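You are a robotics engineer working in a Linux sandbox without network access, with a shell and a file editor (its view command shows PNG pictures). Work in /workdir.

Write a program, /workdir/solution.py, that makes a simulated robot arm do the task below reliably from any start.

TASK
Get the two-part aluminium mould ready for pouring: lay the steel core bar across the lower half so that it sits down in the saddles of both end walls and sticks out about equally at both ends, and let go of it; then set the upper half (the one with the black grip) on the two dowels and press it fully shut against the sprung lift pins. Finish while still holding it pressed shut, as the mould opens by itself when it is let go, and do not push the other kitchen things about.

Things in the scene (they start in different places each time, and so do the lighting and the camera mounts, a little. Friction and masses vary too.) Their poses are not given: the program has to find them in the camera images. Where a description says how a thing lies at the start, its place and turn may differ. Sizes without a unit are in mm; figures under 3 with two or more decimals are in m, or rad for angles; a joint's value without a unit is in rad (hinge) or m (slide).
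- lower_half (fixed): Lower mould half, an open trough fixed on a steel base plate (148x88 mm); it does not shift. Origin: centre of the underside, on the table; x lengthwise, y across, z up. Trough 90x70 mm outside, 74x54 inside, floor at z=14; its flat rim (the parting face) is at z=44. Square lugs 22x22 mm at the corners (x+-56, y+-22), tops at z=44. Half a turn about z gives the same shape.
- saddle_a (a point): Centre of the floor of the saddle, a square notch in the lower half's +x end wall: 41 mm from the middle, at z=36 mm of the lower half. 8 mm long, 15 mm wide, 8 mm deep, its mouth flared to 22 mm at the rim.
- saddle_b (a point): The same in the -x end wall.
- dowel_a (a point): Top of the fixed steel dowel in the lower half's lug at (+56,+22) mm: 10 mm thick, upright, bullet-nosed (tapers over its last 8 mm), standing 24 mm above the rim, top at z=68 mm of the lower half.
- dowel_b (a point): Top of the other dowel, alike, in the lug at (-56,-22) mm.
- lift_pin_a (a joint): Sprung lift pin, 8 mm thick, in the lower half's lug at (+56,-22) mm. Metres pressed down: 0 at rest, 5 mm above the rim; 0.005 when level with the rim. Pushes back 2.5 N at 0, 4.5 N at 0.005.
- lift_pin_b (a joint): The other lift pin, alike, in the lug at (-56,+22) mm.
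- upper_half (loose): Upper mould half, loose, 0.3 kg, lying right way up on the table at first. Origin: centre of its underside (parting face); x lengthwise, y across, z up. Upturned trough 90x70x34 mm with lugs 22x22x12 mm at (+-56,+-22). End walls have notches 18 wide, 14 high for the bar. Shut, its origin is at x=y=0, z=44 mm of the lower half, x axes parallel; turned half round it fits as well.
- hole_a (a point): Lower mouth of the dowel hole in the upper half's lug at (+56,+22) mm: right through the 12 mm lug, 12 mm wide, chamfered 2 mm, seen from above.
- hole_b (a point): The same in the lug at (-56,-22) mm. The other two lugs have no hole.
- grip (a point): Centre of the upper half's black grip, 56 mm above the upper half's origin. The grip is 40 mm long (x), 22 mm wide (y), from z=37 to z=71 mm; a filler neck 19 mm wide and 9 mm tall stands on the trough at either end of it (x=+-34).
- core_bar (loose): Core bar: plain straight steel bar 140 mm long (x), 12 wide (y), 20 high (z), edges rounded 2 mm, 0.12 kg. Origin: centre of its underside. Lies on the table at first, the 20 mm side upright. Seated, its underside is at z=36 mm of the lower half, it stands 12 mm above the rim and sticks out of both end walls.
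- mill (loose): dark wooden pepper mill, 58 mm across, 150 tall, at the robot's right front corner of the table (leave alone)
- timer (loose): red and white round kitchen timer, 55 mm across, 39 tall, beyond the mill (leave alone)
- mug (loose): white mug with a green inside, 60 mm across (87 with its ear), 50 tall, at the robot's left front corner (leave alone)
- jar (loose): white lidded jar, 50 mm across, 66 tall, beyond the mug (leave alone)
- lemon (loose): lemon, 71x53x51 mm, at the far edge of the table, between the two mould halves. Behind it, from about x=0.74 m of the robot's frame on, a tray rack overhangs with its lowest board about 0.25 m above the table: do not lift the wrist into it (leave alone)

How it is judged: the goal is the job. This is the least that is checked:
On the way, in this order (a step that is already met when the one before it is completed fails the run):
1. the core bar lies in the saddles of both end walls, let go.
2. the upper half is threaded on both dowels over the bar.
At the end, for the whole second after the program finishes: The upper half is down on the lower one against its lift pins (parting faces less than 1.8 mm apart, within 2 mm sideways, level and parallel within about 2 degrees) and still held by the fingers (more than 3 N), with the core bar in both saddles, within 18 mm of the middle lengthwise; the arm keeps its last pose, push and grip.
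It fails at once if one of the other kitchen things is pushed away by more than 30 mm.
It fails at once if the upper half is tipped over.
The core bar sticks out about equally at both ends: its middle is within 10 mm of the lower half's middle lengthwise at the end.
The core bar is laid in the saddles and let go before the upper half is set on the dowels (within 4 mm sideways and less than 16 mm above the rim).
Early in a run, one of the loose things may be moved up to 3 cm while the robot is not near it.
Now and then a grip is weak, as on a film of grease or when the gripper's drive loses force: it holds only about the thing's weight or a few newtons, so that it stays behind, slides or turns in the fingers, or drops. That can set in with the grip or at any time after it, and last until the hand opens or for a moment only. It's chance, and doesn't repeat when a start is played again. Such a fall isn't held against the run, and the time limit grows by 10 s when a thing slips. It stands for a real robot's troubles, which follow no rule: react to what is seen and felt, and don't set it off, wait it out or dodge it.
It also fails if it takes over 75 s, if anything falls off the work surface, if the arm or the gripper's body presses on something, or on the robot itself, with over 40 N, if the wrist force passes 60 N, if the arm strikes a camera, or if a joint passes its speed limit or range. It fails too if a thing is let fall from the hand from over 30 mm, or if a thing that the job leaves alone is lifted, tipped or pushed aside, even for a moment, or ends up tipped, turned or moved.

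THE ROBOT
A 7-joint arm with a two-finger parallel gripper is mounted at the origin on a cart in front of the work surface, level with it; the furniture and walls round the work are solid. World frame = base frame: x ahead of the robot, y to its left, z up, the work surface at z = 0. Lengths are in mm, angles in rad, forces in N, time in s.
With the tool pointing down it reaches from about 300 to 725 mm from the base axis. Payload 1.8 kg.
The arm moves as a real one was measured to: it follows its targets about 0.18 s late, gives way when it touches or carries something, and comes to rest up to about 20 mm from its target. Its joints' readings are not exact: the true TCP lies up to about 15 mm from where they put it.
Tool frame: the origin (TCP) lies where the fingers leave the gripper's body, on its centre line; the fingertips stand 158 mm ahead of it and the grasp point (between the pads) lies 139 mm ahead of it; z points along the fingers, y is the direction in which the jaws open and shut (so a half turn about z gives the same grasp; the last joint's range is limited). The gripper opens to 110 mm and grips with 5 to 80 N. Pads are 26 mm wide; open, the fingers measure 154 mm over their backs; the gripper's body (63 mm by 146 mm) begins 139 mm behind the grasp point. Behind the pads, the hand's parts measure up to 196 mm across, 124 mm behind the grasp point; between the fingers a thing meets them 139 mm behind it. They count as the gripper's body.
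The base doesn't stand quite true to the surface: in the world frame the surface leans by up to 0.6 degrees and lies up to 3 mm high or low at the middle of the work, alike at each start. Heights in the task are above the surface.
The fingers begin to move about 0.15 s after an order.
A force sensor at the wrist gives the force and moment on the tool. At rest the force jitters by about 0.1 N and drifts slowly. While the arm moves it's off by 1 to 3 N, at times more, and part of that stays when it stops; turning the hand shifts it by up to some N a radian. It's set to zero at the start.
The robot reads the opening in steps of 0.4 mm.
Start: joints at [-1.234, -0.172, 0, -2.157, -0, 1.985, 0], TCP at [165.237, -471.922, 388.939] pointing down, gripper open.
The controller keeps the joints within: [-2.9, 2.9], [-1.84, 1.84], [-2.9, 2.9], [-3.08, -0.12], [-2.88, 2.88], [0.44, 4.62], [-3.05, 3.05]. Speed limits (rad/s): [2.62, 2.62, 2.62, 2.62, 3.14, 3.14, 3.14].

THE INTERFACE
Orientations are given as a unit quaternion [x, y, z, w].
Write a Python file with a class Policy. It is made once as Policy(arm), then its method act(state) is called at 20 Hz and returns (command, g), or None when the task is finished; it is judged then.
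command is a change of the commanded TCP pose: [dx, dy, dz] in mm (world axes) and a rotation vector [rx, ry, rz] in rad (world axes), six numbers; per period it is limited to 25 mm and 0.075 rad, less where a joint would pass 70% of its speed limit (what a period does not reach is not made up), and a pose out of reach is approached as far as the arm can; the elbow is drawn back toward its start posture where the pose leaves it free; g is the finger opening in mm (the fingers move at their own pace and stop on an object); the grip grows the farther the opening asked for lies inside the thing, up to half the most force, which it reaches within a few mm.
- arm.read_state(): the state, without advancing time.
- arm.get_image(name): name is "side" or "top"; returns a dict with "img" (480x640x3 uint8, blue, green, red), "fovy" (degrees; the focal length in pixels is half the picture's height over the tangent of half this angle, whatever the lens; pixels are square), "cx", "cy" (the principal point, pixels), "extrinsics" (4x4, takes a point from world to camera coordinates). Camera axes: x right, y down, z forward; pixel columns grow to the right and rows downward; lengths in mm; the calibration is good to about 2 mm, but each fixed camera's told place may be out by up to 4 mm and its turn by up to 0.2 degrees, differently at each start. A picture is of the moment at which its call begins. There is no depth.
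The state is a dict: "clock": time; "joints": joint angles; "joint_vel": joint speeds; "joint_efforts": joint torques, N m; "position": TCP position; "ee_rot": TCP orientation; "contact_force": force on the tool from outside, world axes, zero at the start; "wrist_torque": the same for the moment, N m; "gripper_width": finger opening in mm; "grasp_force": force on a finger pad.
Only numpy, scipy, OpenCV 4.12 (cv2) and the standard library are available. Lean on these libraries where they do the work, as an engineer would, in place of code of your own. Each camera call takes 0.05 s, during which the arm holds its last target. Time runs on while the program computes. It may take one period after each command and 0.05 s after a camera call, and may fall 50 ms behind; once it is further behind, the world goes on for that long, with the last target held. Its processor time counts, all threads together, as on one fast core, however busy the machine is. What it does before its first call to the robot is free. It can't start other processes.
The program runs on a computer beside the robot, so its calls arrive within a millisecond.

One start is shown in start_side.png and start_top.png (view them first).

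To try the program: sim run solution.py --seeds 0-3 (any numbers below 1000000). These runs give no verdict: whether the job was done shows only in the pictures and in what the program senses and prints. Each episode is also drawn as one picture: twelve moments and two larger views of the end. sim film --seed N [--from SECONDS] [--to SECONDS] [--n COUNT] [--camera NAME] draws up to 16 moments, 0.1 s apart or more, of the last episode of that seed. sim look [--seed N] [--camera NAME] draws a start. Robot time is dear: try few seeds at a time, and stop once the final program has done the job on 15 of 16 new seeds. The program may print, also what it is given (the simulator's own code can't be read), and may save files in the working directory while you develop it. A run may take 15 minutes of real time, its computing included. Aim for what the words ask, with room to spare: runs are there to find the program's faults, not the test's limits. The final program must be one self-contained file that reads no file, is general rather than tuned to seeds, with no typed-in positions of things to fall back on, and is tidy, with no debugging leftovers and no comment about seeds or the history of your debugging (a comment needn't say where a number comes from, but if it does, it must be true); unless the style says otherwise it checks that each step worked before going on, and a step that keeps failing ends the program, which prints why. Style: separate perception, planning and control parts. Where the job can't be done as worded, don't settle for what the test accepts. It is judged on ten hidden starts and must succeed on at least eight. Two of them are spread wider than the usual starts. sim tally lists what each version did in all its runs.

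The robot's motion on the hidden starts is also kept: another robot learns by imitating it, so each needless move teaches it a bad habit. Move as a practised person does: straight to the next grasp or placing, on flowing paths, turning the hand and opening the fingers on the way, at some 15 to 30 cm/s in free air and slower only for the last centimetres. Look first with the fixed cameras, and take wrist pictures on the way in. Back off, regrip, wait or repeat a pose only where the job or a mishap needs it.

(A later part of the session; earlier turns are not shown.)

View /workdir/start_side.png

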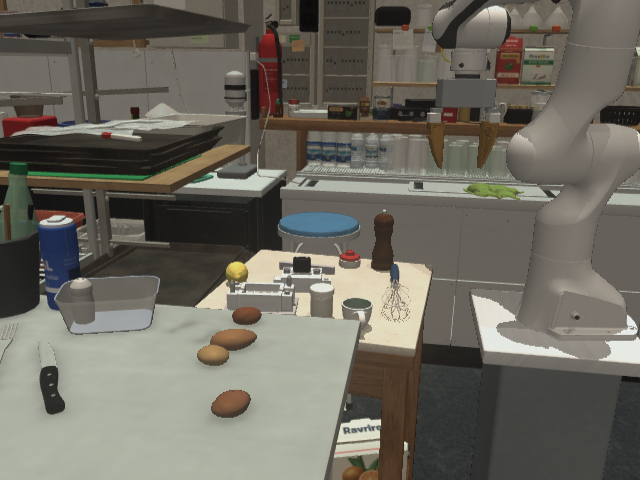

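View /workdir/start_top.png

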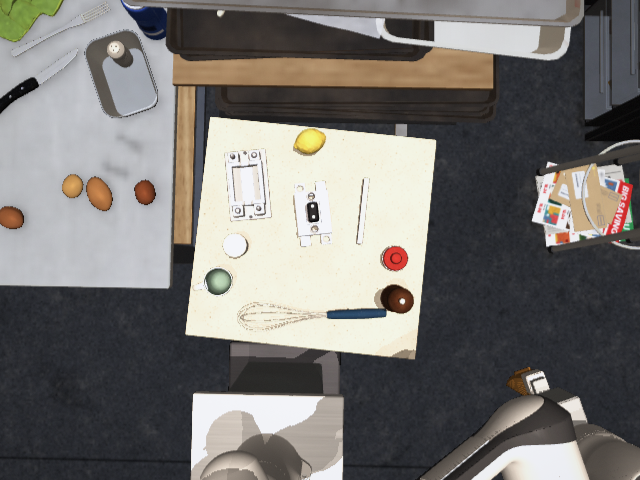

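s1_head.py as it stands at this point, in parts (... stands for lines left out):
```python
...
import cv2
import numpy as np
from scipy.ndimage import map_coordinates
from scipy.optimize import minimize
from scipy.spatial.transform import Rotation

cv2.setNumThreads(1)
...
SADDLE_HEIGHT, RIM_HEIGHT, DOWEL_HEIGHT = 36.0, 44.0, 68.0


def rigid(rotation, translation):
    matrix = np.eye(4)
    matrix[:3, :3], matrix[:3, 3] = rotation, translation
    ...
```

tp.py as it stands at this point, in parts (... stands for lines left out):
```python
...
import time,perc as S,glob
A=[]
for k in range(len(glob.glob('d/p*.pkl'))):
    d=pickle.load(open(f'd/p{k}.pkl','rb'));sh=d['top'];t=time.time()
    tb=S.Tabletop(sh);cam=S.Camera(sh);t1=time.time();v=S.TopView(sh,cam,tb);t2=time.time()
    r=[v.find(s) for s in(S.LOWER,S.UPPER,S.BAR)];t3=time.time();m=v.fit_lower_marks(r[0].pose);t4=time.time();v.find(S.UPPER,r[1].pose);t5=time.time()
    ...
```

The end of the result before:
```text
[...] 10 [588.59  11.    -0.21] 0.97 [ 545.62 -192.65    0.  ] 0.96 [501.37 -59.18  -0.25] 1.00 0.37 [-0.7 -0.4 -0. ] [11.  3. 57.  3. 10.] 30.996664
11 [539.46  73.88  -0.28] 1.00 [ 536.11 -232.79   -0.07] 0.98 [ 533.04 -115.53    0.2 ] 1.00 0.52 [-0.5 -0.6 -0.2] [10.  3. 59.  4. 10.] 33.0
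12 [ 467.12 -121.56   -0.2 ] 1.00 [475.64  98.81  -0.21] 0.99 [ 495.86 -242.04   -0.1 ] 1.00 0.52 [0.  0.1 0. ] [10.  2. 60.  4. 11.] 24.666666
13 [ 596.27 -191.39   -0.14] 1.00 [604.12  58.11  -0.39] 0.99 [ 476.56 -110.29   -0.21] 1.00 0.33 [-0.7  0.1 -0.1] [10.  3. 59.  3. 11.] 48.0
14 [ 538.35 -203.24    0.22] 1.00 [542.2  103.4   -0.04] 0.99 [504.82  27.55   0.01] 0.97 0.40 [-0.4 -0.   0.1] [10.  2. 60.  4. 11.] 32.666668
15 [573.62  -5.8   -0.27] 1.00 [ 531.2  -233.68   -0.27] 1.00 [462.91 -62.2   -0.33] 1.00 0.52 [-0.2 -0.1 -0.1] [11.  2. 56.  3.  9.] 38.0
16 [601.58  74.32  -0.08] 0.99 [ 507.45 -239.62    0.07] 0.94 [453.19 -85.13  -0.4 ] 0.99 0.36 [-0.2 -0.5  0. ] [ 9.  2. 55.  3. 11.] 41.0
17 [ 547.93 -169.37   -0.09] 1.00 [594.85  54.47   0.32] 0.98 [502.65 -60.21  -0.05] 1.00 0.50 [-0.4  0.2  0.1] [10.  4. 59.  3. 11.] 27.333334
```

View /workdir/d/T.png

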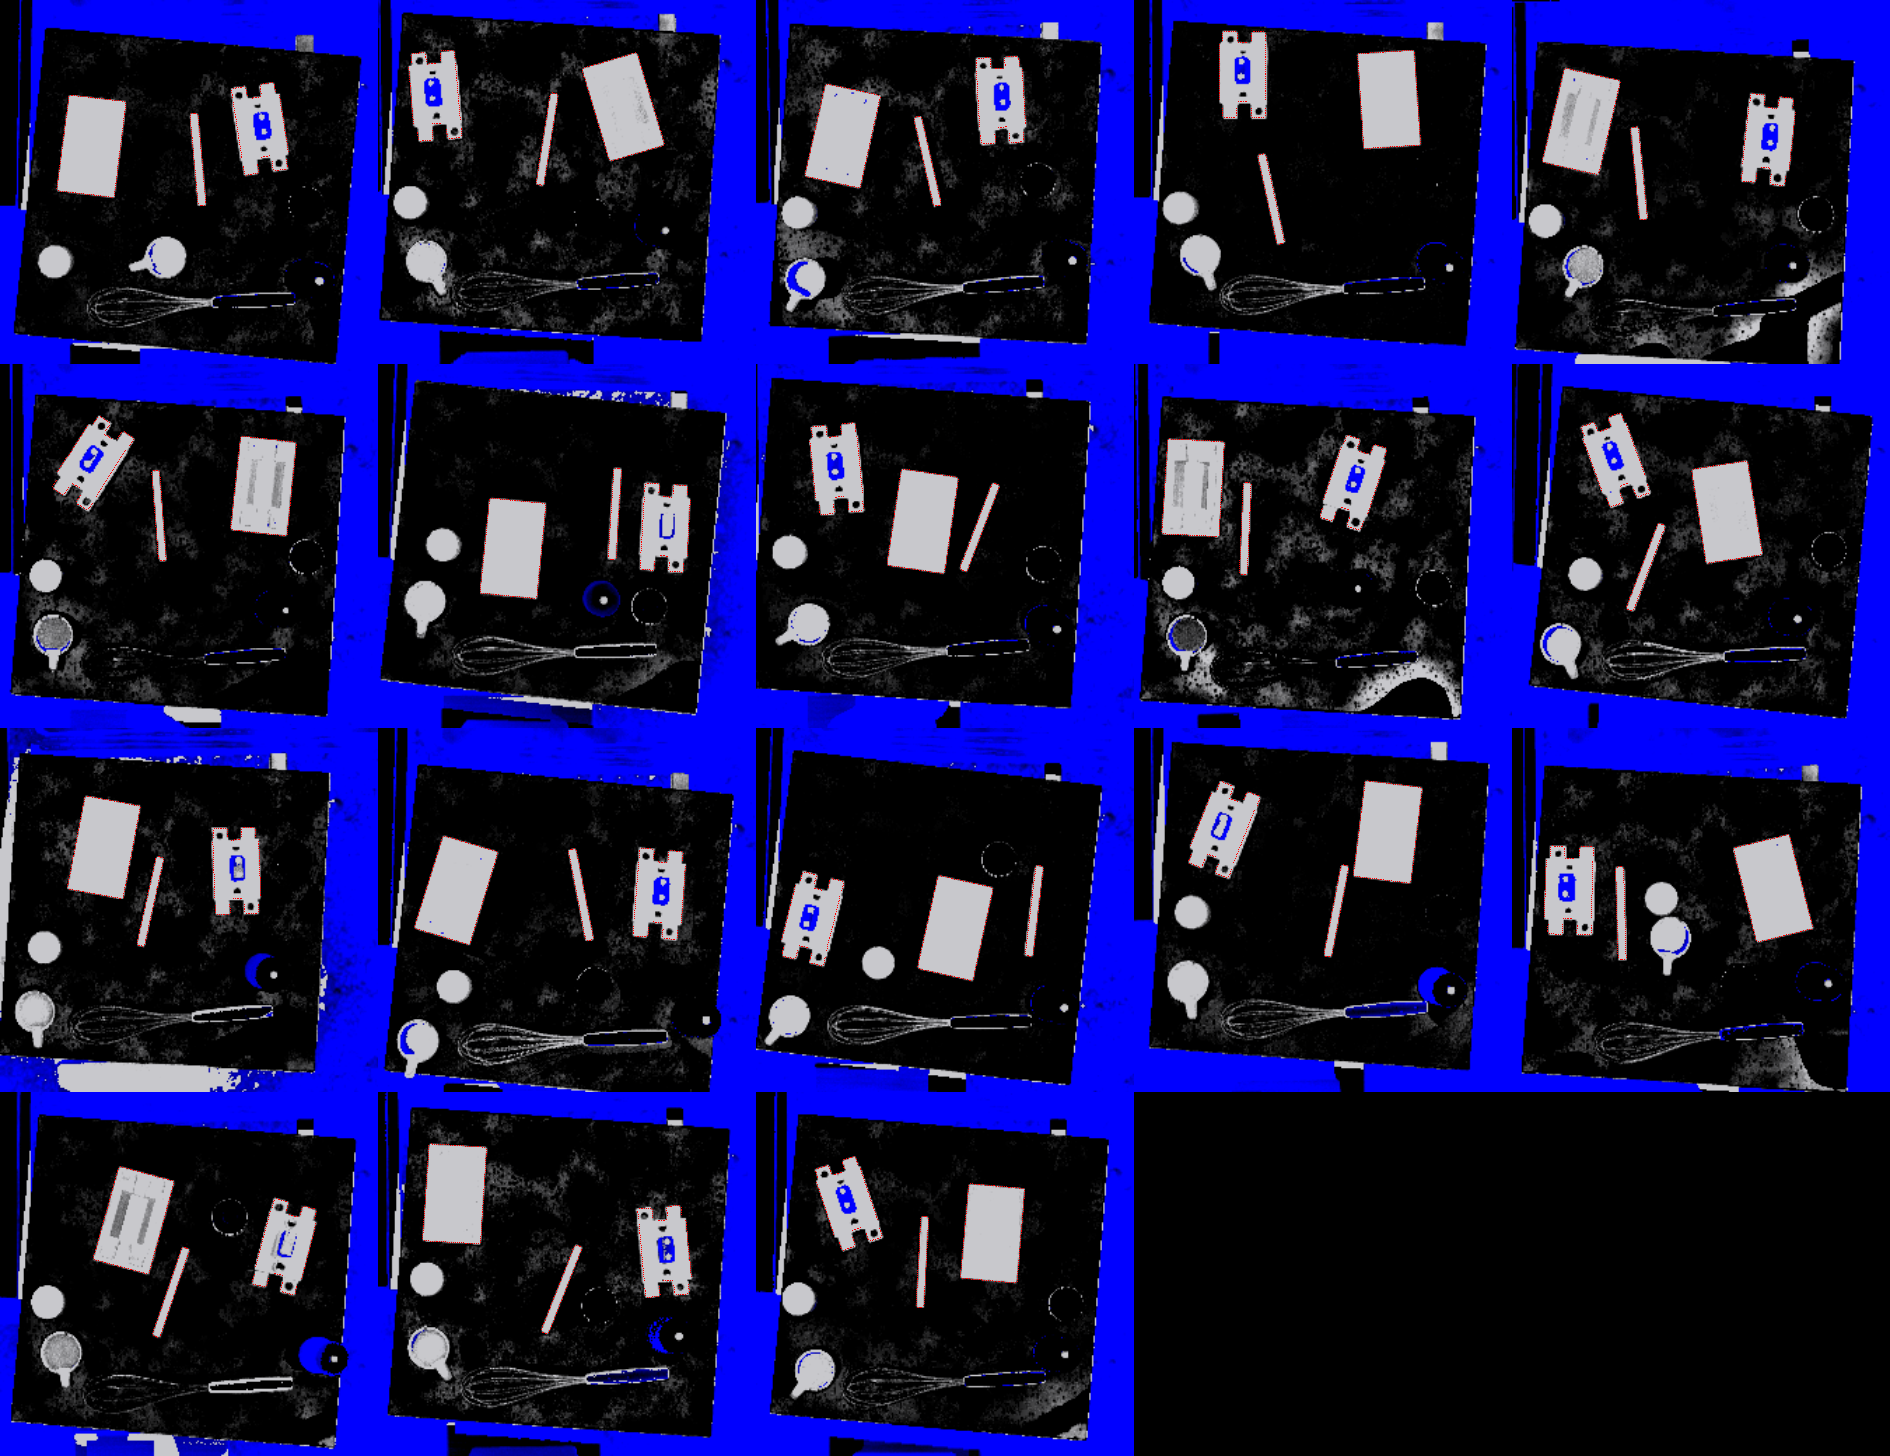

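```bash
cd /workdir; python3 - <<'E'
s=open('s2_perc.py').read()
s=s[:s.index("class Shape:")]+'''class Shape:
    """A part as seen from above, point-symmetric: half of its walls, and boxes that it covers."""

    CELL, REACH = 3, 96  # cell size and half width of the coarse-search templates
    YAWS = np.radians(np.arange(-90, 90, 5))

    def __init__(self, walls, boxes):
        points, normals = [], []
        for start, end, height in walls:
            length = np.linalg.norm(np.subtract(end, start))
            along = np.subtract(end, start) / length
            for distance in np.linspace(3, length - 3, max(4, int(length / 3))):
                for sign in (1, -1):
                    points.append([*(sign * (start + along * distance)), height])
                    normals.append([sign * along[1], -sign * along[0], 0])
        self.points, self.normals = np.array(points), np.array(normals)
        self.templates = [self._template(boxes, yaw) for yaw in self.YAWS]

    def _template(self, boxes, yaw):
        x, y = np.mgrid[-self.REACH:self.REACH + 1, -self.REACH:self.REACH + 1]
        along = np.abs(x * np.cos(yaw) + y * np.sin(yaw))
        across = np.abs(y * np.cos(yaw) - x * np.sin(yaw))
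        outside = np.min([np.maximum(np.abs(along - cx) - hx, np.abs(across - cy) - hy)
                          for cx, cy, hx, hy in boxes], 0)
        inside, ring = (cv2.blur(mask.astype(np.float32), (3, 3))[::self.CELL, ::self.CELL]
                        for mask in (outside <= 0, (outside > 2) & (outside <= 10)))
        return inside / inside.sum() - ring / ring.sum()


def box_shape(half_x, half_y, height):
    return Shape([((half_x, -half_y), (half_x, half_y), height),
                  ((half_x, half_y), (-half_x, half_y), height)], [(0, 0, half_x, half_y)])


LOWER = box_shape(74, 44, 6)
BAR = box_shape(BAR_HALF_LENGTH, BAR_WIDTH / 2, BAR_HEIGHT - 1)
BAR_ON_SIDE = box_shape(BAR_HALF_LENGTH, BAR_HEIGHT / 2, BAR_WIDTH - 1)
UPPER = Shape([((45, 35), (-45, 35), 34), ((45, -9), (45, 9), 34),
               ((67, 11), (67, 33), 12), ((67, -33), (67, -11), 12),
               ((67, 33), (50, 33), 12), ((50, -33), (67, -33), 12),
               ((50, 11), (67, 11), 12), ((67, -11), (50, -11), 12)],
              [(0, 0, 45, 35), (56, 22, 11, 11)])


class Prism:
    """An obstacle: a convex footprint standing on the table."""

    def __init__(self, corners, height):
        self.corners = cv2.convexHull(np.asarray(corners, np.float32))[:, 0].astype(float)
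        self.height = height
        self.centre = (self.corners.min(0) + self.corners.max(0)) / 2
        self.area = cv2.contourArea(self.corners.astype(np.float32))
        edges = np.roll(self.corners, -1, 0) - self.corners
        self.normals = unit(np.c_[edges[:, 1], -edges[:, 0]])
        self.offsets = (self.normals * self.corners).sum(1)

    @classmethod
    def box(cls, pose, half_x, half_y, height, centre=(0, 0)):
        corners = [(centre[0] + sx * half_x, centre[1] + sy * half_y, 0)
                   for sx in (-1, 1) for sy in (-1, 1)]
        return cls(transform(part_frame(pose), corners)[:, :2], height)

    def distance(self, points):
        """Horizontal distance from the footprint, negative inside."""
        return (points[..., :2] @ self.normals.T - self.offsets).max(-1)


def brightness_and_blueness(image):
    colour = image.astype(np.float32) + 5
    warm = (colour[..., 1] + colour[..., 2]) / 2
    return (colour[..., 0] + 2 * warm) / 3, np.log(colour[..., 0] / warm)


class Tabletop:
    """Extent and colour of the cream table, learnt from the first top picture."""

    SHADE_TINT = 0.095  # highlights wash out, so the table looks this much yellower in shade

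    def __init__(self, shot):
        camera = Camera(shot)
        value, blue = brightness_and_blueness(shot["img"])
        x, y = np.mgrid[350:700:5, -200:200:5]  # the arm's reach straight ahead
        probe = camera.project(np.stack([x, y, 0 * x], -1))
        self.level = np.median(sample(value, probe))
        blue = blue + self.SHADE_TINT * self.shade(value)
        tint = np.median(sample(blue, probe))
        cream = (value > self.level / 3) & (blue > tint - 0.09) & (blue < tint + 0.028)
        cream = cv2.morphologyEx(cream.astype(np.uint8), cv2.MORPH_OPEN, np.ones((5, 5)))
        labels = cv2.connectedComponents(cream, connectivity=4)[1]
        under = labels[probe[..., 1].astype(int), probe[..., 0].astype(int)]
        top = (labels == np.bincount(under[under > 0], minlength=1).argmax()).astype(np.uint8)
        hull = cv2.convexHull(cv2.findNonZero(top))
        self.inside = cv2.fillConvexPoly(np.zeros_like(top), hull, 1)
        self.corners = camera.at_height(hull[:, 0], 0.0)[:, :2]
        weight = top * (1.05 - self.shade(value))
        self.blue = ((cv2.blur(blue * weight, (45, 45)) + 1e-3 * tint)
                     / (cv2.blur(weight, (45, 45)) + 1e-3))

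    def shade(self, value):
        return 1 - np.exp(-(self.level - value).clip(0) / 22)


@dataclass
class Sighting:
    pose: np.ndarray
    support: float  # share of the outline that was found where the fit puts it


class TopView:
    """One top picture. Bare metal is told from the table by being less yellow."""

    def __init__(self, shot, camera, table):
        self.image, self.camera, self.table = shot["img"], camera, table
        self.value, blue = brightness_and_blueness(self.image)
        shade = table.shade(self.value)
        self.tint = blue - table.blue + table.SHADE_TINT * shade
        self.paleness = self.tint / (0.045 + 0.045 * shade)
        self.metal = ((1.5 * self.paleness - 0.25).clip(0, 1) * (self.paleness < 4)
                      * (self.value > 0.3 * table.level) * cv2.dilate(table.inside, np.ones((7, 7))))

    def find(self, shape, near=None, keep_out=()):
        """Best match of a shape anywhere on the table, or within a few cm of the pose `near`."""
        if near is None:
            low, high = self.table.corners.min(0), self.table.corners.max(0)
            yaws = range(len(shape.YAWS))
        else:
            low, high = near[:2] - 42, near[:2] + 42
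            yaws = np.nonzero(np.abs(half_turn_wrap(shape.YAWS - near[2])) < 0.33)[0]
        x, y = np.mgrid[low[0] - shape.REACH:high[0] + shape.REACH:shape.CELL,
                        low[1] - shape.REACH:high[1] + shape.REACH:shape.CELL]
        grid = np.stack([x, y, 0 * x + shape.points[:, 2].mean()], -1)
        plan = sample(self.metal, self.camera.project(grid)).astype(np.float32)
        for prism in keep_out:
            plan[prism.distance(grid) < 0] = 0
        scores = np.array([cv2.matchTemplate(plan, shape.templates[i], cv2.TM_CCORR) for i in yaws])
        index, *cell = np.unravel_index(scores.argmax(), scores.shape)
        return self.fit_outline(shape, [*(low + shape.CELL * np.array(cell)), shape.YAWS[yaws[index]]])

    def fit_outline(self, shape, pose):
        """Moves the shape's outline onto the edges between metal and table."""
        pose = np.array(pose, float)
        for reach in (6.0, 5.0, 4.0, 3.5, 3.5):
            frame = part_frame(pose)
            normals = shape.normals @ frame[:3, :3].T
            points = transform(frame, shape.points)
            points[((self.camera.place - points) * normals).sum(1) > 0, 2] = 0  # wall in sight
            steps = np.linspace(-reach, reach, 13)
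            profiles = sample(self.metal, self.camera.project(
                points[:, None] + normals[:, None] * steps[:, None]))
            valid = (profiles[:, :3].max(1) > 0.6) & (profiles[:, -2:].min(1) < 0.3)
            filled = np.maximum.accumulate(profiles[:, ::-1], axis=1)
            edges = 2 * reach * (filled / (filled[:, -1:] + 1e-6)).mean(1) - reach
            levers = np.cross(points - frame[:3, 3], normals)[:, 2]
            slope = np.c_[normals[:, :2], levers / 50]
            weighted = slope.T * (valid / (1 + (1.5 * edges / reach) ** 2))
            pose += np.linalg.solve(weighted @ slope + 0.1 * np.eye(3), weighted @ edges) / [1, 1, 50]
        pose[2] = half_turn_wrap(pose[2])
        return Sighting(pose, np.mean(valid & (np.abs(edges) < 1.8)))

    def kitchen_things(self, parts):
        """Whatever else stands on the table, with a height that goes by its colour."""
        free = cv2.dilate(self.table.inside, np.ones((3, 3)))
        for prism in parts:
            ends = [np.c_[prism.corners, np.full(len(prism.corners), z)] for z in (0, prism.height)]
            hull = cv2.convexHull(self.camera.project(np.vstack(ends)).round().astype(np.int32))
            cv2.fillConvexPoly(free, hull, 0)
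        warm, dark = self.tint < -0.14, self.value < 0.5 * self.table.level
        green, red = self.image[..., 1].astype(np.float32), self.image[..., 2].astype(np.float32)
        timer = warm & (red > 1.7 * green) & (red > 140)
        things = []
        for mask, height in ((timer, 39), (warm & dark & ~timer, 150), (warm & ~dark & ~timer, 51),
                             (self.paleness > 0.5, 66)):  # timer, mill, lemon, jar and mug
            mask = cv2.morphologyEx(mask * free, cv2.MORPH_OPEN, np.ones((5, 5)))
            for blob in cv2.findContours(mask, cv2.RETR_EXTERNAL, cv2.CHAIN_APPROX_SIMPLE)[0]:
                if cv2.contourArea(blob) > 120:
                    hull = cv2.approxPolyDP(cv2.convexHull(blob), 0.5, True)[:, 0]
                    foot, top = (self.camera.at_height(hull, z)[:, :2].astype(np.float32)
                                 for z in (0, min(height, 100)))
                    area, both = cv2.intersectConvexConvex(foot, top)
                    things.append(Prism(both[:, 0] if area > 500 else top, height))
        return things


class Scene:
    """What is known of the things on the table, kept up to date from top pictures."""

    SURE = 0.8

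    def __init__(self, shot):
        self.calibration = TopCalibration()
        self.table = Tabletop(shot)
        self.first = self.latest = TopView(shot, Camera(shot), self.table)
        lower = self.first.find(LOWER)
        self.lower = lower.pose
        self.upper = self.bar = None
        self.bar_shape = BAR
        self.bar_moved_in = False
        if lower.support < 0.6 or not (self.find_upper() and self.find_bar()):
            raise TaskFailed("the mould halves and the core bar are not all in the top picture")
        self.things = self.first.kitchen_things(self.part_prisms())

    def look(self, shot, joints):
        """Takes in a new picture, and carries over what is known into the refined camera."""
        self.calibration.update(shot, joints)
        old, new = self.latest.camera, Camera(shot, self.calibration.error)

        def carried(pose, height):
            ends = transform(part_frame(pose, height), [(-50, 0, 0), (50, 0, 0)])
            start, end = new.at_height(old.project(ends), height)[:, :2]
            return np.r_[(start + end) / 2, np.arctan2(*(end - start)[::-1])]

        self.lower, self.upper = carried(self.lower, 3), carried(self.upper, 12)
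        self.bar = carried(self.bar, 10)
        shift = new.at_height(old.project(np.r_[self.lower[:2], 0]), 0)[:2] - self.lower[:2]
        self.things = [Prism(thing.corners + shift, thing.height) for thing in self.things]
        self.latest = TopView(shot, new, self.table)

    def follow(self, shape, pose):
        """The part's pose in the latest picture, or None if it cannot be seen."""
        sighting = self.latest.fit_outline(shape, pose)
        if sighting.support > 0.5 and np.abs((sighting.pose - pose) * [1, 1, 60]).max() < 1.5:
            return pose
        if sighting.support < self.SURE:
            sighting = self.latest.find(shape, near=pose, keep_out=self.lower_prisms()[:1])
        return sighting.pose if sighting.support > self.SURE else None

    def follow_things(self):
        for seen in self.latest.kitchen_things(self.part_prisms()):
            for index, known in enumerate(self.things):
                if (seen.height == known.height and abs(seen.area / known.area - 1) < 0.2
                        and 6 < np.linalg.norm(seen.centre - known.centre) < 40):
                    self.things[index] = seen

    def find_upper(self):
        sighting = self.latest.find(UPPER, keep_out=self.lower_prisms()[:1])
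        if sighting.support > 0.6:
            self.upper = sighting.pose
        return sighting.support > 0.6

    def find_bar(self):
        keep_out = [self.lower_prisms()[0], self.upper_prisms()[0]]
        sighting, shape = max(((self.latest.find(shape, keep_out=keep_out), shape)
                               for shape in (BAR, BAR_ON_SIDE)), key=lambda pair: pair[0].support)
        if sighting.support > 0.6:
            self.bar, self.bar_shape = sighting.pose, shape
        return sighting.support > 0.6

    def lower_prisms(self):
        return [Prism.box(self.lower, 74, 44, 8), Prism.box(self.lower, 67, 35, 49),
                Prism.box(self.lower, 5, 5, DOWEL_HEIGHT, (56, 22)),
                Prism.box(self.lower, 5, 5, DOWEL_HEIGHT, (-56, -22))]

    def upper_prisms(self):
        return [Prism.box(self.upper, 67, 35, 34), Prism.box(self.upper, 44, 10, 43),
                Prism.box(self.upper, 20, 11, GRIP_TOP)]

    def bar_prisms(self):
        if self.bar_moved_in:
            return [Prism.box(self.lower, BAR_HALF_LENGTH, 8, SADDLE_HEIGHT + BAR_HEIGHT)]
        return [Prism.box(self.bar, *self.bar_shape.points.max(0) + [0, 0, 1])]

    def part_prisms(self):
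        return self.lower_prisms() + self.upper_prisms() + self.bar_prisms()


'''
open('s2_perc.py','w').write(s)
s=open('s1_head.py').read().replace("from scipy.optimize import minimize\n","").replace("def rigid(",'''class TaskFailed(Exception):
    """A step keeps failing; the message says why."""


def rigid(''',1)
open('s1_head.py','w').write(s)
E
cat > s3_plan.py <<'E'
# ======================================================================================
# Planning
# ======================================================================================

TRAVEL_SPEED, CLIMB_SPEED, TURN_SPEED, CREEP_SPEED = 270.0, 200.0, 0.7, 40.0
RAMP = 0.45  # s to speed up or slow down
SIDE_MARGIN, TOP_MARGIN = 9.0, 10.0
UP = np.array([0, 0, 1.0, 0, 0])


@dataclass
class Stroke:
    """One smooth change of the hand's pose. Strokes overlap in time and add up to a path."""
    change: np.ndarray
    start: float
    duration: float
    ramp: float = RAMP

    @property
    def end(self):
        return self.start + self.duration

    def progress(self, time):
        ramp = min(self.ramp, self.duration / 2)

        def run_up(elapsed):
            u = np.maximum(elapsed, 0) / ramp
            return ramp * np.where(u < 1, u ** 3 - u ** 4 / 2, u - 0.5)

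        elapsed = np.minimum(time - self.start, self.duration)
        return (run_up(elapsed) - run_up(elapsed - self.duration + ramp)) / (self.duration - ramp)


def stroke_time(distance, speed):
    return max(abs(distance) / speed + RAMP, min(2 * RAMP, 0.4 + 0.06 * np.sqrt(abs(distance))))


def hand_points(opening):
    """Points on the outside of the fingers and the gripper's body, in the hand's frame."""
    heights = np.array([0, 10, 20, 32, 45, 55, 65, 90, 115, 145])
    backs = opening / 2 + np.interp(heights, [0, 43, 88, 115], [3, 23, 38, 43])
    section = [(x, back, z) for back, z in zip(backs, heights) for x in (13, 0)]
    section += [(13, opening / 2, 0), (32, 73, FINGER_LENGTH), (32, 25, FINGER_LENGTH)]
    return np.unique([(sx * x, sy * y, z) for x, y, z in section
                      for sx in (-1, 1) for sy in (-1, 1)], axis=0)


def underside_points(half_x, half_y):
    x, y = np.meshgrid(np.linspace(-half_x, half_x, 11), np.linspace(-half_y, half_y, 2 + int(half_y / 8)))
    return np.c_[x.ravel(), y.ravel(), np.zeros(x.size)]


def plan_grasp(pose, tip_height, width, offsets, obstacles):
    """Hand pose and opening for a part: centred and wide open unless a neighbour is in the way."""
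    choices = []
    for offset in offsets:
        hand = np.r_[transform(part_frame(pose), [offset, 0, tip_height]), pose[2], 0]
        for gap in (11, 8, 5.5, 4):
            points = transform(hand_frame(hand), hand_points(width + 2 * gap))
            room = min(np.maximum(prism.distance(points), points[:, 2] - prism.height).min()
                       for prism in obstacles)
            merit = min(room, gap, 7) + 0.1 * gap - 0.06 * abs(offset)
            choices.append((merit, hand, width + 2 * gap, offset))
    return max(choices, key=lambda choice: choice[0])[1:]


def plan_transfer(start, goal, points, obstacles, creep):
    """Strokes that lift, cross and lower in one flowing move, the last `creep` mm slowly.

    `points` are those of the hand and its load. The three strokes overlap as far as they can
    without bringing any of them near an obstacle.
    """
    across = (goal - start) * (1 - UP)
    shares = np.linspace(0, 1, 41)
    swept = np.array([transform(hand_frame((start + share * across) * (1 - UP)), points)
                      for share in shares])
    floor = np.max([np.where(prism.distance(swept) < SIDE_MARGIN,
                             prism.height + TOP_MARGIN - swept[..., 2], 0).max(1)
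                    for prism in obstacles], 0)
    floor = np.max([floor, np.r_[floor[1:], 0], np.r_[0, floor[:-1]]], 0)
    span = np.linalg.norm(across[:2]) + 60 * np.abs(across[3:]).max() + 1e-6
    entry = goal[2] + creep
    cruise = max(start[2], entry, floor.max() if span > 4 else 0)
    cross_time = max(stroke_time(np.linalg.norm(across[:2]), TRAVEL_SPEED),
                     np.abs(across[3:]).max() / TURN_SPEED + RAMP)
    lift = Stroke((cruise - start[2]) * UP, 0.0, stroke_time(cruise - start[2], CLIMB_SPEED))
    lower_time = stroke_time(cruise - entry, CLIMB_SPEED)

    def is_clear(cross, strokes):
        times = np.arange(cross.start, cross.end, 0.025)
        share = cross.progress(times)
        heights = start[2] + sum(stroke.change[2] * stroke.progress(times) for stroke in strokes)
        under_way = (share * span > 2) & ((1 - share) * span > 2)
        return (heights >= np.interp(share, shares, floor) - 1)[under_way].all()

    for delay in np.arange(0, lift.end + PERIOD, PERIOD):
        cross = Stroke(across, delay, cross_time)
        if is_clear(cross, [lift]):
            break
    for lead in np.arange(cross_time, -PERIOD, -PERIOD):
        lower = Stroke((entry - cruise) * UP, cross.end - lead, max(lower_time, lead + 0.15))
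        ramp = min(RAMP, lower.duration / 2)
        last = Stroke(-creep * UP, lower.end - ramp, max(creep / CREEP_SPEED, ramp) + ramp, ramp)
        if is_clear(cross, [lift, lower, last]):
            break
    return [lift, cross, lower, last]


E
cat > s4_ctrl.py <<'E'
# ======================================================================================
# Control
# ======================================================================================

class Servo:
    """Makes the fingertips follow a sum of strokes, despite the arm's lag, sag and friction."""

    LEAD = 0.13  # s by which the command runs ahead of the path
    P_GAIN = np.repeat([0.55, 0.33], 3)
    D_GAIN = np.repeat([0.10, 0.06], 3)
    I_GAIN = np.repeat([3.5, 1.2], 3)
    TO_SI = np.repeat([1e-3, 1.0], 3)

    def __init__(self, state):
        self.commanded = tip_frame(link_frames(START_JOINTS))
        self.strokes = []
        self.integral, self.friction = np.zeros(6), np.zeros(7)
        self.push = 0.0  # downward force to be exerted; negative while carrying a weight
        self.yielding = False  # in contact, errors are not integrated
        self.last_command = state["clock"] - PERIOD
        self.sense(state)
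        self.origin = self.pose.copy()

    def sense(self, state):
        self.state, self.now = state, state["clock"]
        self.model = ArmModel(np.asarray(state["joints"]))
        hand = self.model.hand
        self.pose = np.r_[hand[:3, 3], np.arctan2(hand[1, 0], hand[0, 0]), -np.arcsin(hand[2, 0])]

    def path(self, time):
        return self.origin + sum(stroke.change * stroke.progress(time) for stroke in self.strokes)

    @property
    def goal(self):
        return self.path(np.inf)

    @property
    def time_left(self):
        return max([stroke.end for stroke in self.strokes], default=0.0) - self.now

    def add(self, *strokes):
        """Adds strokes whose start times count from now."""
        for stroke in self.strokes:
            if stroke.end < self.now - PERIOD:
                self.origin = self.origin + stroke.change
        self.strokes = [stroke for stroke in self.strokes if stroke.end >= self.now - PERIOD]
        self.strokes += [Stroke(stroke.change, stroke.start + self.now + self.LEAD,
                                stroke.duration, stroke.ramp) for stroke in strokes]

    def hold(self, pose):
        self.origin, self.strokes = np.array(pose), []

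    def brake(self):
        """Replaces the rest of the path by a smooth stop."""
        soon, ramp = self.now + self.LEAD, 0.3
        pose, velocity = self.path(soon), self._rates(soon)[0]
        stop = Stroke(velocity * 2 * ramp, soon - 2 * ramp, 3 * ramp, ramp)
        self.origin, self.strokes = pose - stop.change * stop.progress(soon), [stop]

    def _rates(self, time):
        before, at, after = (self.path(time + step) for step in (-PERIOD, 0, PERIOD))
        return (after - before) / (2 * PERIOD), (after + before - 2 * at) / PERIOD ** 2

    def _twist(self, rate):
        yaw = self.pose[3]
        return np.r_[rate[:3], -np.sin(yaw) * rate[4], np.cos(yaw) * rate[4], rate[3]] * self.TO_SI

    def command(self):
        model, hand = self.model, self.model.hand
        elapsed, self.last_command = min(self.now - self.last_command, 2 * PERIOD), self.now
        jacobian = model.jacobian(hand[:3, 3])
        inverse = np.linalg.pinv(jacobian)
        wanted = hand_frame(self.path(self.now))
        error = np.r_[wanted[:3, 3] - hand[:3, 3],
                      turn_between(hand[:3, :3], wanted[:3, :3])] * self.TO_SI
        speed_error = self._twist(self._rates(self.now)[0]) - jacobian @ self.state["joint_vel"]
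        speed, acceleration = (inverse @ self._twist(rate) for rate in self._rates(self.now + self.LEAD))
        if self.yielding:
            self.friction = np.clip(self.friction + speed * elapsed / 1.6e-3, -1, 1)
        else:
            self.integral += self.I_GAIN * error * elapsed
            self.integral = np.clip(self.integral, *np.outer([-1, 1], np.repeat([0.015, 0.04], 3)))
            self.friction = np.clip(self.friction + (speed + 2.3 * inverse @ error) * elapsed / 1.6e-3, -1, 1)
        stiffness, damping = model.impedance()
        torque = (model.inertia() @ acceleration + damping @ speed + SAG_TORQUE
                  + 0.9 * JOINT_FRICTION * self.friction - jacobian[2] * self.push)
        offset = (jacobian @ np.linalg.solve(stiffness, torque) + self.P_GAIN * error
                  + self.D_GAIN * speed_error + self.integral) / self.TO_SI
        ahead = hand_frame(self.path(self.now + self.LEAD))
        target = rigid(turn(offset[3:]) @ ahead[:3, :3], ahead[:3, 3] + offset[:3])
        return self._step_to(model.hand_as_read @ np.linalg.inv(hand) @ target)

    def _step_to(self, target):
        """The change of the commanded TCP pose, kept within what one period can take."""
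        to_tcp = rigid(np.eye(3), [0, 0, FINGER_LENGTH])
        current, target = self.commanded @ to_tcp, target @ to_tcp
        shift, twist = target[:3, 3] - current[:3, 3], turn_between(current[:3, :3], target[:3, :3])
        scale = 1 / max(1, np.linalg.norm(shift) / 24.5, np.linalg.norm(twist) / 0.07)
        shift, twist = scale * shift, scale * twist
        self.commanded = (rigid(turn(twist) @ current[:3, :3], current[:3, 3] + shift)
                          @ np.linalg.inv(to_tcp))
        return np.r_[shift, twist]


E
cat > s5_task.py <<'E'
class Policy:
    def __init__(self, arm):
        self.arm=arm; self.servo=None; self.steps=self.run(); self.opening=110.
    def act(self,state):
        if self.servo is None: self.servo=Servo(state)
        self.servo.sense(state)
        try: next(self.steps)
        except StopIteration: return None
        except TaskFailed as e: print(e); return None
        self.servo.sense(self.arm.read_state())
        return self.servo.command(), self.opening
    def shot(self,n):
        st=self.arm.read_state(); return self.arm.get_image(n), st['joints']
    def wait(self,T):
        t=self.servo.now+T
        while self.servo.now<t-.01: yield
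    def fetch(self,name):
        sc,sv=self.scene,self.servo
        def plan():
            if name=='bar': return plan_grasp(sc.bar,5,12,(0,-7,7,-14,14,-20,20),sc.things+sc.lower_prisms()+sc.upper_prisms())
            return plan_grasp(sc.upper,41,22,(0,),sc.things+sc.lower_prisms())
        goal,op,off=plan(); print(name,goal,op,off)
        sv.add(*plan_transfer(sv.goal,goal,hand_points(op+10),sc.things+sc.part_prisms(),10))
        nxt=sv.now+.6
        while sv.time_left>0.1:
            if sv.pose[2]>75: self.opening=op
            if sv.now>nxt and sv.time_left>.7:
                nxt=sv.now+.3
                sc.look(*self.shot('top'))
                u=sc.follow(UPPER,sc.upper); b=sc.follow(BAR,sc.bar) if name=='bar' else None
                if u is not None: sc.upper=u
                if b is not None: sc.bar=b
                goal=plan()[0]; d=goal-sv.goal
                print('%.2f'%sv.now,u,b,sc.calibration.error.round(1),d.round(1))
                sv.add(Stroke(d,0,.5))
            yield
        self.opening=0
        yield from self.wait(.6)
        self.shot('side')
        return off
    def carry(self,goal,pts,obs,creep):
        sv=self.servo
        sv.add(*plan_transfer(sv.goal,goal,pts,obs,creep));nxt=sv.now+.4
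        while sv.time_left>-.1:
            if sv.now>nxt: self.shot('side');nxt=sv.now+.35
            sv.yielding=sv.time_left<1.5 and sv.pose[2]<goal[2]+creep-3
            yield
    def run(self):
        sv=self.servo
        sc=self.scene=Scene(self.shot('top')[0]);self.shot('side')
        yield
        off=yield from self.fetch('bar')
        sv.push=-BAR_WEIGHT
        goal=np.r_[transform(part_frame(sc.lower),[off,0,36+5-3]),sc.lower[2],0]
        yield from self.carry(goal,np.vstack([hand_points(12),underside_points(70,6)-[off,0,5]]),sc.things+sc.lower_prisms()+sc.upper_prisms(),15)
        print('bar at',sv.pose,goal)
        self.opening=28; sv.hold(sv.pose); sv.push=0; sc.bar_moved_in=True
        yield from self.wait(.3)
        sv.yielding=False
        off=yield from self.fetch('upper')
        self.shot('top')
        sv.push=-UPPER_WEIGHT
        goal=np.r_[sc.lower[:2],44+41,sc.lower[2],0]
        yield from self.carry(goal,np.vstack([hand_points(22),underside_points(67,35)-[0,0,41]]),sc.things+sc.lower_prisms()+sc.bar_prisms(),24)
        for i in range(20):
            sv.push+=.9; yield
        yield from self.wait(.5)
        self.shot('side');self.shot('top')
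        print('upper at',sv.pose,goal)
E
cat > devtail.py <<'E'


import os, pickle, time
np.set_printoptions(precision=2, suppress=True, linewidth=200)
class _Arm:
    def __init__(s, arm): s.arm=arm; s.pics=[]
    def read_state(s): return s.arm.read_state()
    def get_image(s, n):
        st=s.arm.read_state(); d=s.arm.get_image(n); s.pics.append(dict(d,st=st,name=n)); return d
_P=Policy
class Policy(_P):
    def __init__(s, arm):
        s._a=_Arm(arm); s._log=[]; _P.__init__(s,s._a)
    def act(s, st):
        t=time.process_time(); r=None
        try: r=_P.act(s,st)
        except Exception:
            import traceback; print(traceback.format_exc())
        sv=s.servo
        s._log.append(dict(st=sv.state,pose=sv.pose,ref=sv.path(sv.now),g=s.opening,push=sv.push,I=sv.integral.copy(),cpu=time.process_time()-t,hand=sv.model.hand,y=sv.yielding))
        if r is None:
            k=len([f for f in os.listdir('d') if f.startswith('r')]); print('log r%d'%k)
            sc=getattr(s,'scene',None)
            pickle.dump((s._log,s._a.pics,sc and dict(lower=sc.lower,upper=sc.upper,bar=sc.bar,err=sc.calibration.error)),open('d/r%d.pkl'%k,'wb'))
        return r
E
cat > build.sh <<'E'
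cat s1_head.py s2_perc.py s3_plan.py s4_ctrl.py s5_task.py > solution.py; cat solution.py devtail.py > dev.py
E
sh build.sh; cat > tp.py <<'E'
from common import *
import time,solution as S,glob
A=[]
for k in range(len(glob.glob('d/p*.pkl'))):
    d=pickle.load(open(f'd/p{k}.pkl','rb'));sh=d['top'];t=time.time();sc=S.Scene(sh);t1=time.time()
    g=S.plan_grasp(sc.bar,5,12,(0,-7,7,-14,14,-20,20),sc.things+sc.lower_prisms()+sc.upper_prisms());t2=time.time()
    goal=np.r_[sc.lower[:2],85,sc.lower[2],0];st=S.plan_transfer(np.r_[sc.upper[:2],41,sc.upper[2],0],goal,np.vstack([S.hand_points(22),S.underside_points(67,35)-[0,0,41]]),sc.things+sc.lower_prisms(),24);t3=time.time()
    print(k,sc.lower,sc.bar,g[1:],[t.height for t in sc.things],[(round(s.change[2]),round(float(s.start),2),round(float(s.end),2)) for s in st],(np.diff([t,t1,t2,t3])*1000).round())
    v=sc.first;im=cv2.resize((sh['img']*.6+v.metal[...,None]*90).astype(np.uint8)[110:370,180:450],None,fx=1.4,fy=1.4)
    for p in sc.things:
        P=v.camera.project(np.c_[p.corners,0*p.corners[:,0]]);cv2.polylines(im,[((P-[180,110]+.5)*1.4).astype(np.int32)],True,{39:(255,0,255),51:(0,255,0),66:(255,0,0),150:(0,0,255)}[p.height])
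    A.append(im)
A+=[A[0]*0]*(-len(A)%5)
cv2.imwrite('d/T.png',np.vstack([np.hstack(A[i:i+5]) for i in range(0,len(A),5)]))
E
OMP_NUM_THREADS=1 python3 tp.py
```

View /workdir/d/T.png

```text
0 [559.76   64.662  -0.116] [539.049 -97.662   0.092] (34, 0) [39, 150, 51, 66, 66, 66] [(78, 0.0, 0.9), (0, 0.0, 1.4), (-10, 1.15, 1.74), (-24, 1.44, 2.34)] [112.  11.   8.]
1 [ 586.033 -192.151    0.269] [537.873 -75.224  -0.175] (34, 0) [39, 150, 51, 66, 66, 66] [(78, 0.0, 0.9), (0, 0.0, 1.5), (-10, 1.25, 1.84), (-24, 1.54, 2.44)] [97.  8.  8.]
2 [564.633  60.019  -0.244] [520.212 -70.646   0.195] (34, 0) [39, 150, 51, 66, 66, 66] [(78, 0.0, 0.9), (0, 0.2, 1.58), (-10, 1.3, 1.89), (-24, 1.59, 2.49)] [99.  8.  8.]
3 [ 611.6   -199.657    0.049] [459.436 -16.206   0.204] (34, 0) [39, 150, 51, 66, 66, 66] [(78, 0.0, 0.9), (0, 0.3, 1.59), (-10, 1.3, 1.89), (-24, 1.59, 2.49)] [95.  9.  7.]
4 [609.862  72.393  -0.254] [526.768 -13.553   0.07 ] (34, 0) [39, 150, 51, 66, 66, 66] [(78, 0.0, 0.9), (0, 0.05, 1.55), (-10, 1.3, 1.89), (-24, 1.59, 2.49)] [94.  8.  8.]
5 [ 586.604 -217.934   -0.131] [542.064 -54.501   0.06 ] (34, 0) [39, 150, 51, 66, 66] [(78, 0.0, 0.9), (0, 0.3, 1.74), (-10, 1.45, 2.04), (-24, 1.74, 2.64)] [93.  8.  7.]
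6 [479.84  -23.377  -0.074] [ 535.653 -179.085   -0.045] (34, 0) [39, 150, 51, 66, 66, 66] [(160, 0.0, 1.25), (0, 0.6, 1.92), (-92, 1.3, 2.21), (-24, 1.76, 2.81)] [96.  8.  7.]
7 [519.072 -87.947  -0.163] [ 507.99  -173.259   -0.382] (34, 0) [39, 150, 51, 66, 66, 66] [(78, 0.0, 0.9), (0, 0.3, 1.31), (-10, 1.05, 1.64), (-24, 1.34, 2.24)] [97.  8.  7.]
8 [594.424  91.111  -0.079] [527.731  11.301  -0.064] (34, 0) [39, 150, 51, 66, 66] [(78, 0.0, 0.9), (0, 0.25, 1.62), (-10, 1.35, 1.94), (-24, 1.64, 2.54)] [92.  7.  7.]
9 [ 548.881 -121.037    0.164] [461.475   2.667  -0.345] (34, 0) [39, 150, 51, 66, 66, 66] [(78, 0.0, 0.9), (0, 0.2, 1.36), (-10, 1.1, 1.69), (-24, 1.39, 2.29)] [95.  7.  7.]
10 [588.593  10.934  -0.212] [501.296 -59.161  -0.245] (34, 0) [39, 150, 51, 66, 66, 66] [(78, 0.0, 0.9), (0, 0.05, 1.27), (-10, 1.0, 1.59), (-24, 1.29, 2.19)] [96.  8.  7.]
11 [539.229  73.816  -0.282] [ 532.894 -115.584    0.198] (34, 0) [39, 150, 51, 66, 66, 66] [(78, 0.0, 0.9), (0, 0.0, 1.58), (-10, 1.3, 1.89), (-24, 1.59, 2.49)] [108.   8.   8.]
12 [ 467.131 -121.537   -0.195] [ 495.805 -242.033   -0.102] (34, 0) [39, 150, 51, 66, 66, 66] [(78, 0.0, 0.9), (0, 0.35, 1.62), (-10, 1.35, 1.94), (-24, 1.64, 2.54)] [102.   8.   8.]
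13 [ 596.241 -191.376   -0.145] [ 476.584 -110.281   -0.21 ] (34, 0) [39, 150, 51, 66, 66, 66] [(78, 0.0, 0.9), (0, 0.1, 1.47), (-10, 1.2, 1.79), (-24, 1.49, 2.39)] [98.  8.  8.]
14 [ 538.442 -203.19     0.216] [504.822  27.531   0.012] (23.0, -14) [39, 150, 51, 66, 66, 66] [(78, 0.0, 0.9), (0, 0.25, 1.84), (-10, 1.55, 2.14), (-24, 1.84, 2.74)] [98.  9.  8.]
15 [573.624  -5.801  -0.272] [462.951 -62.196  -0.332] (34, 0) [39, 150, 51, 66, 66, 66] [(78, 0.0, 0.9), (0, 0.25, 1.56), (-10, 1.3, 1.89), (-24, 1.59, 2.49)] [99.  8.  8.]
16 [601.602  74.337  -0.079] [453.255 -85.149  -0.397] (28, -7) [39, 150, 51, 66, 66, 66] [(78, 0.0, 0.9), (0, 0.15, 1.81), (-10, 1.55, 2.14), (-24, 1.84, 2.74)] [98.  8.  7.]
17 [ 547.98  -169.358   -0.092] [502.612 -60.249  -0.054] (34, 0) [39, 150, 51, 66, 66, 66] [(78, 0.0, 0.9), (0, 0.0, 1.3), (-10, 1.05, 1.64), (-24, 1.34, 2.24)] [93.  8.  7.]
```

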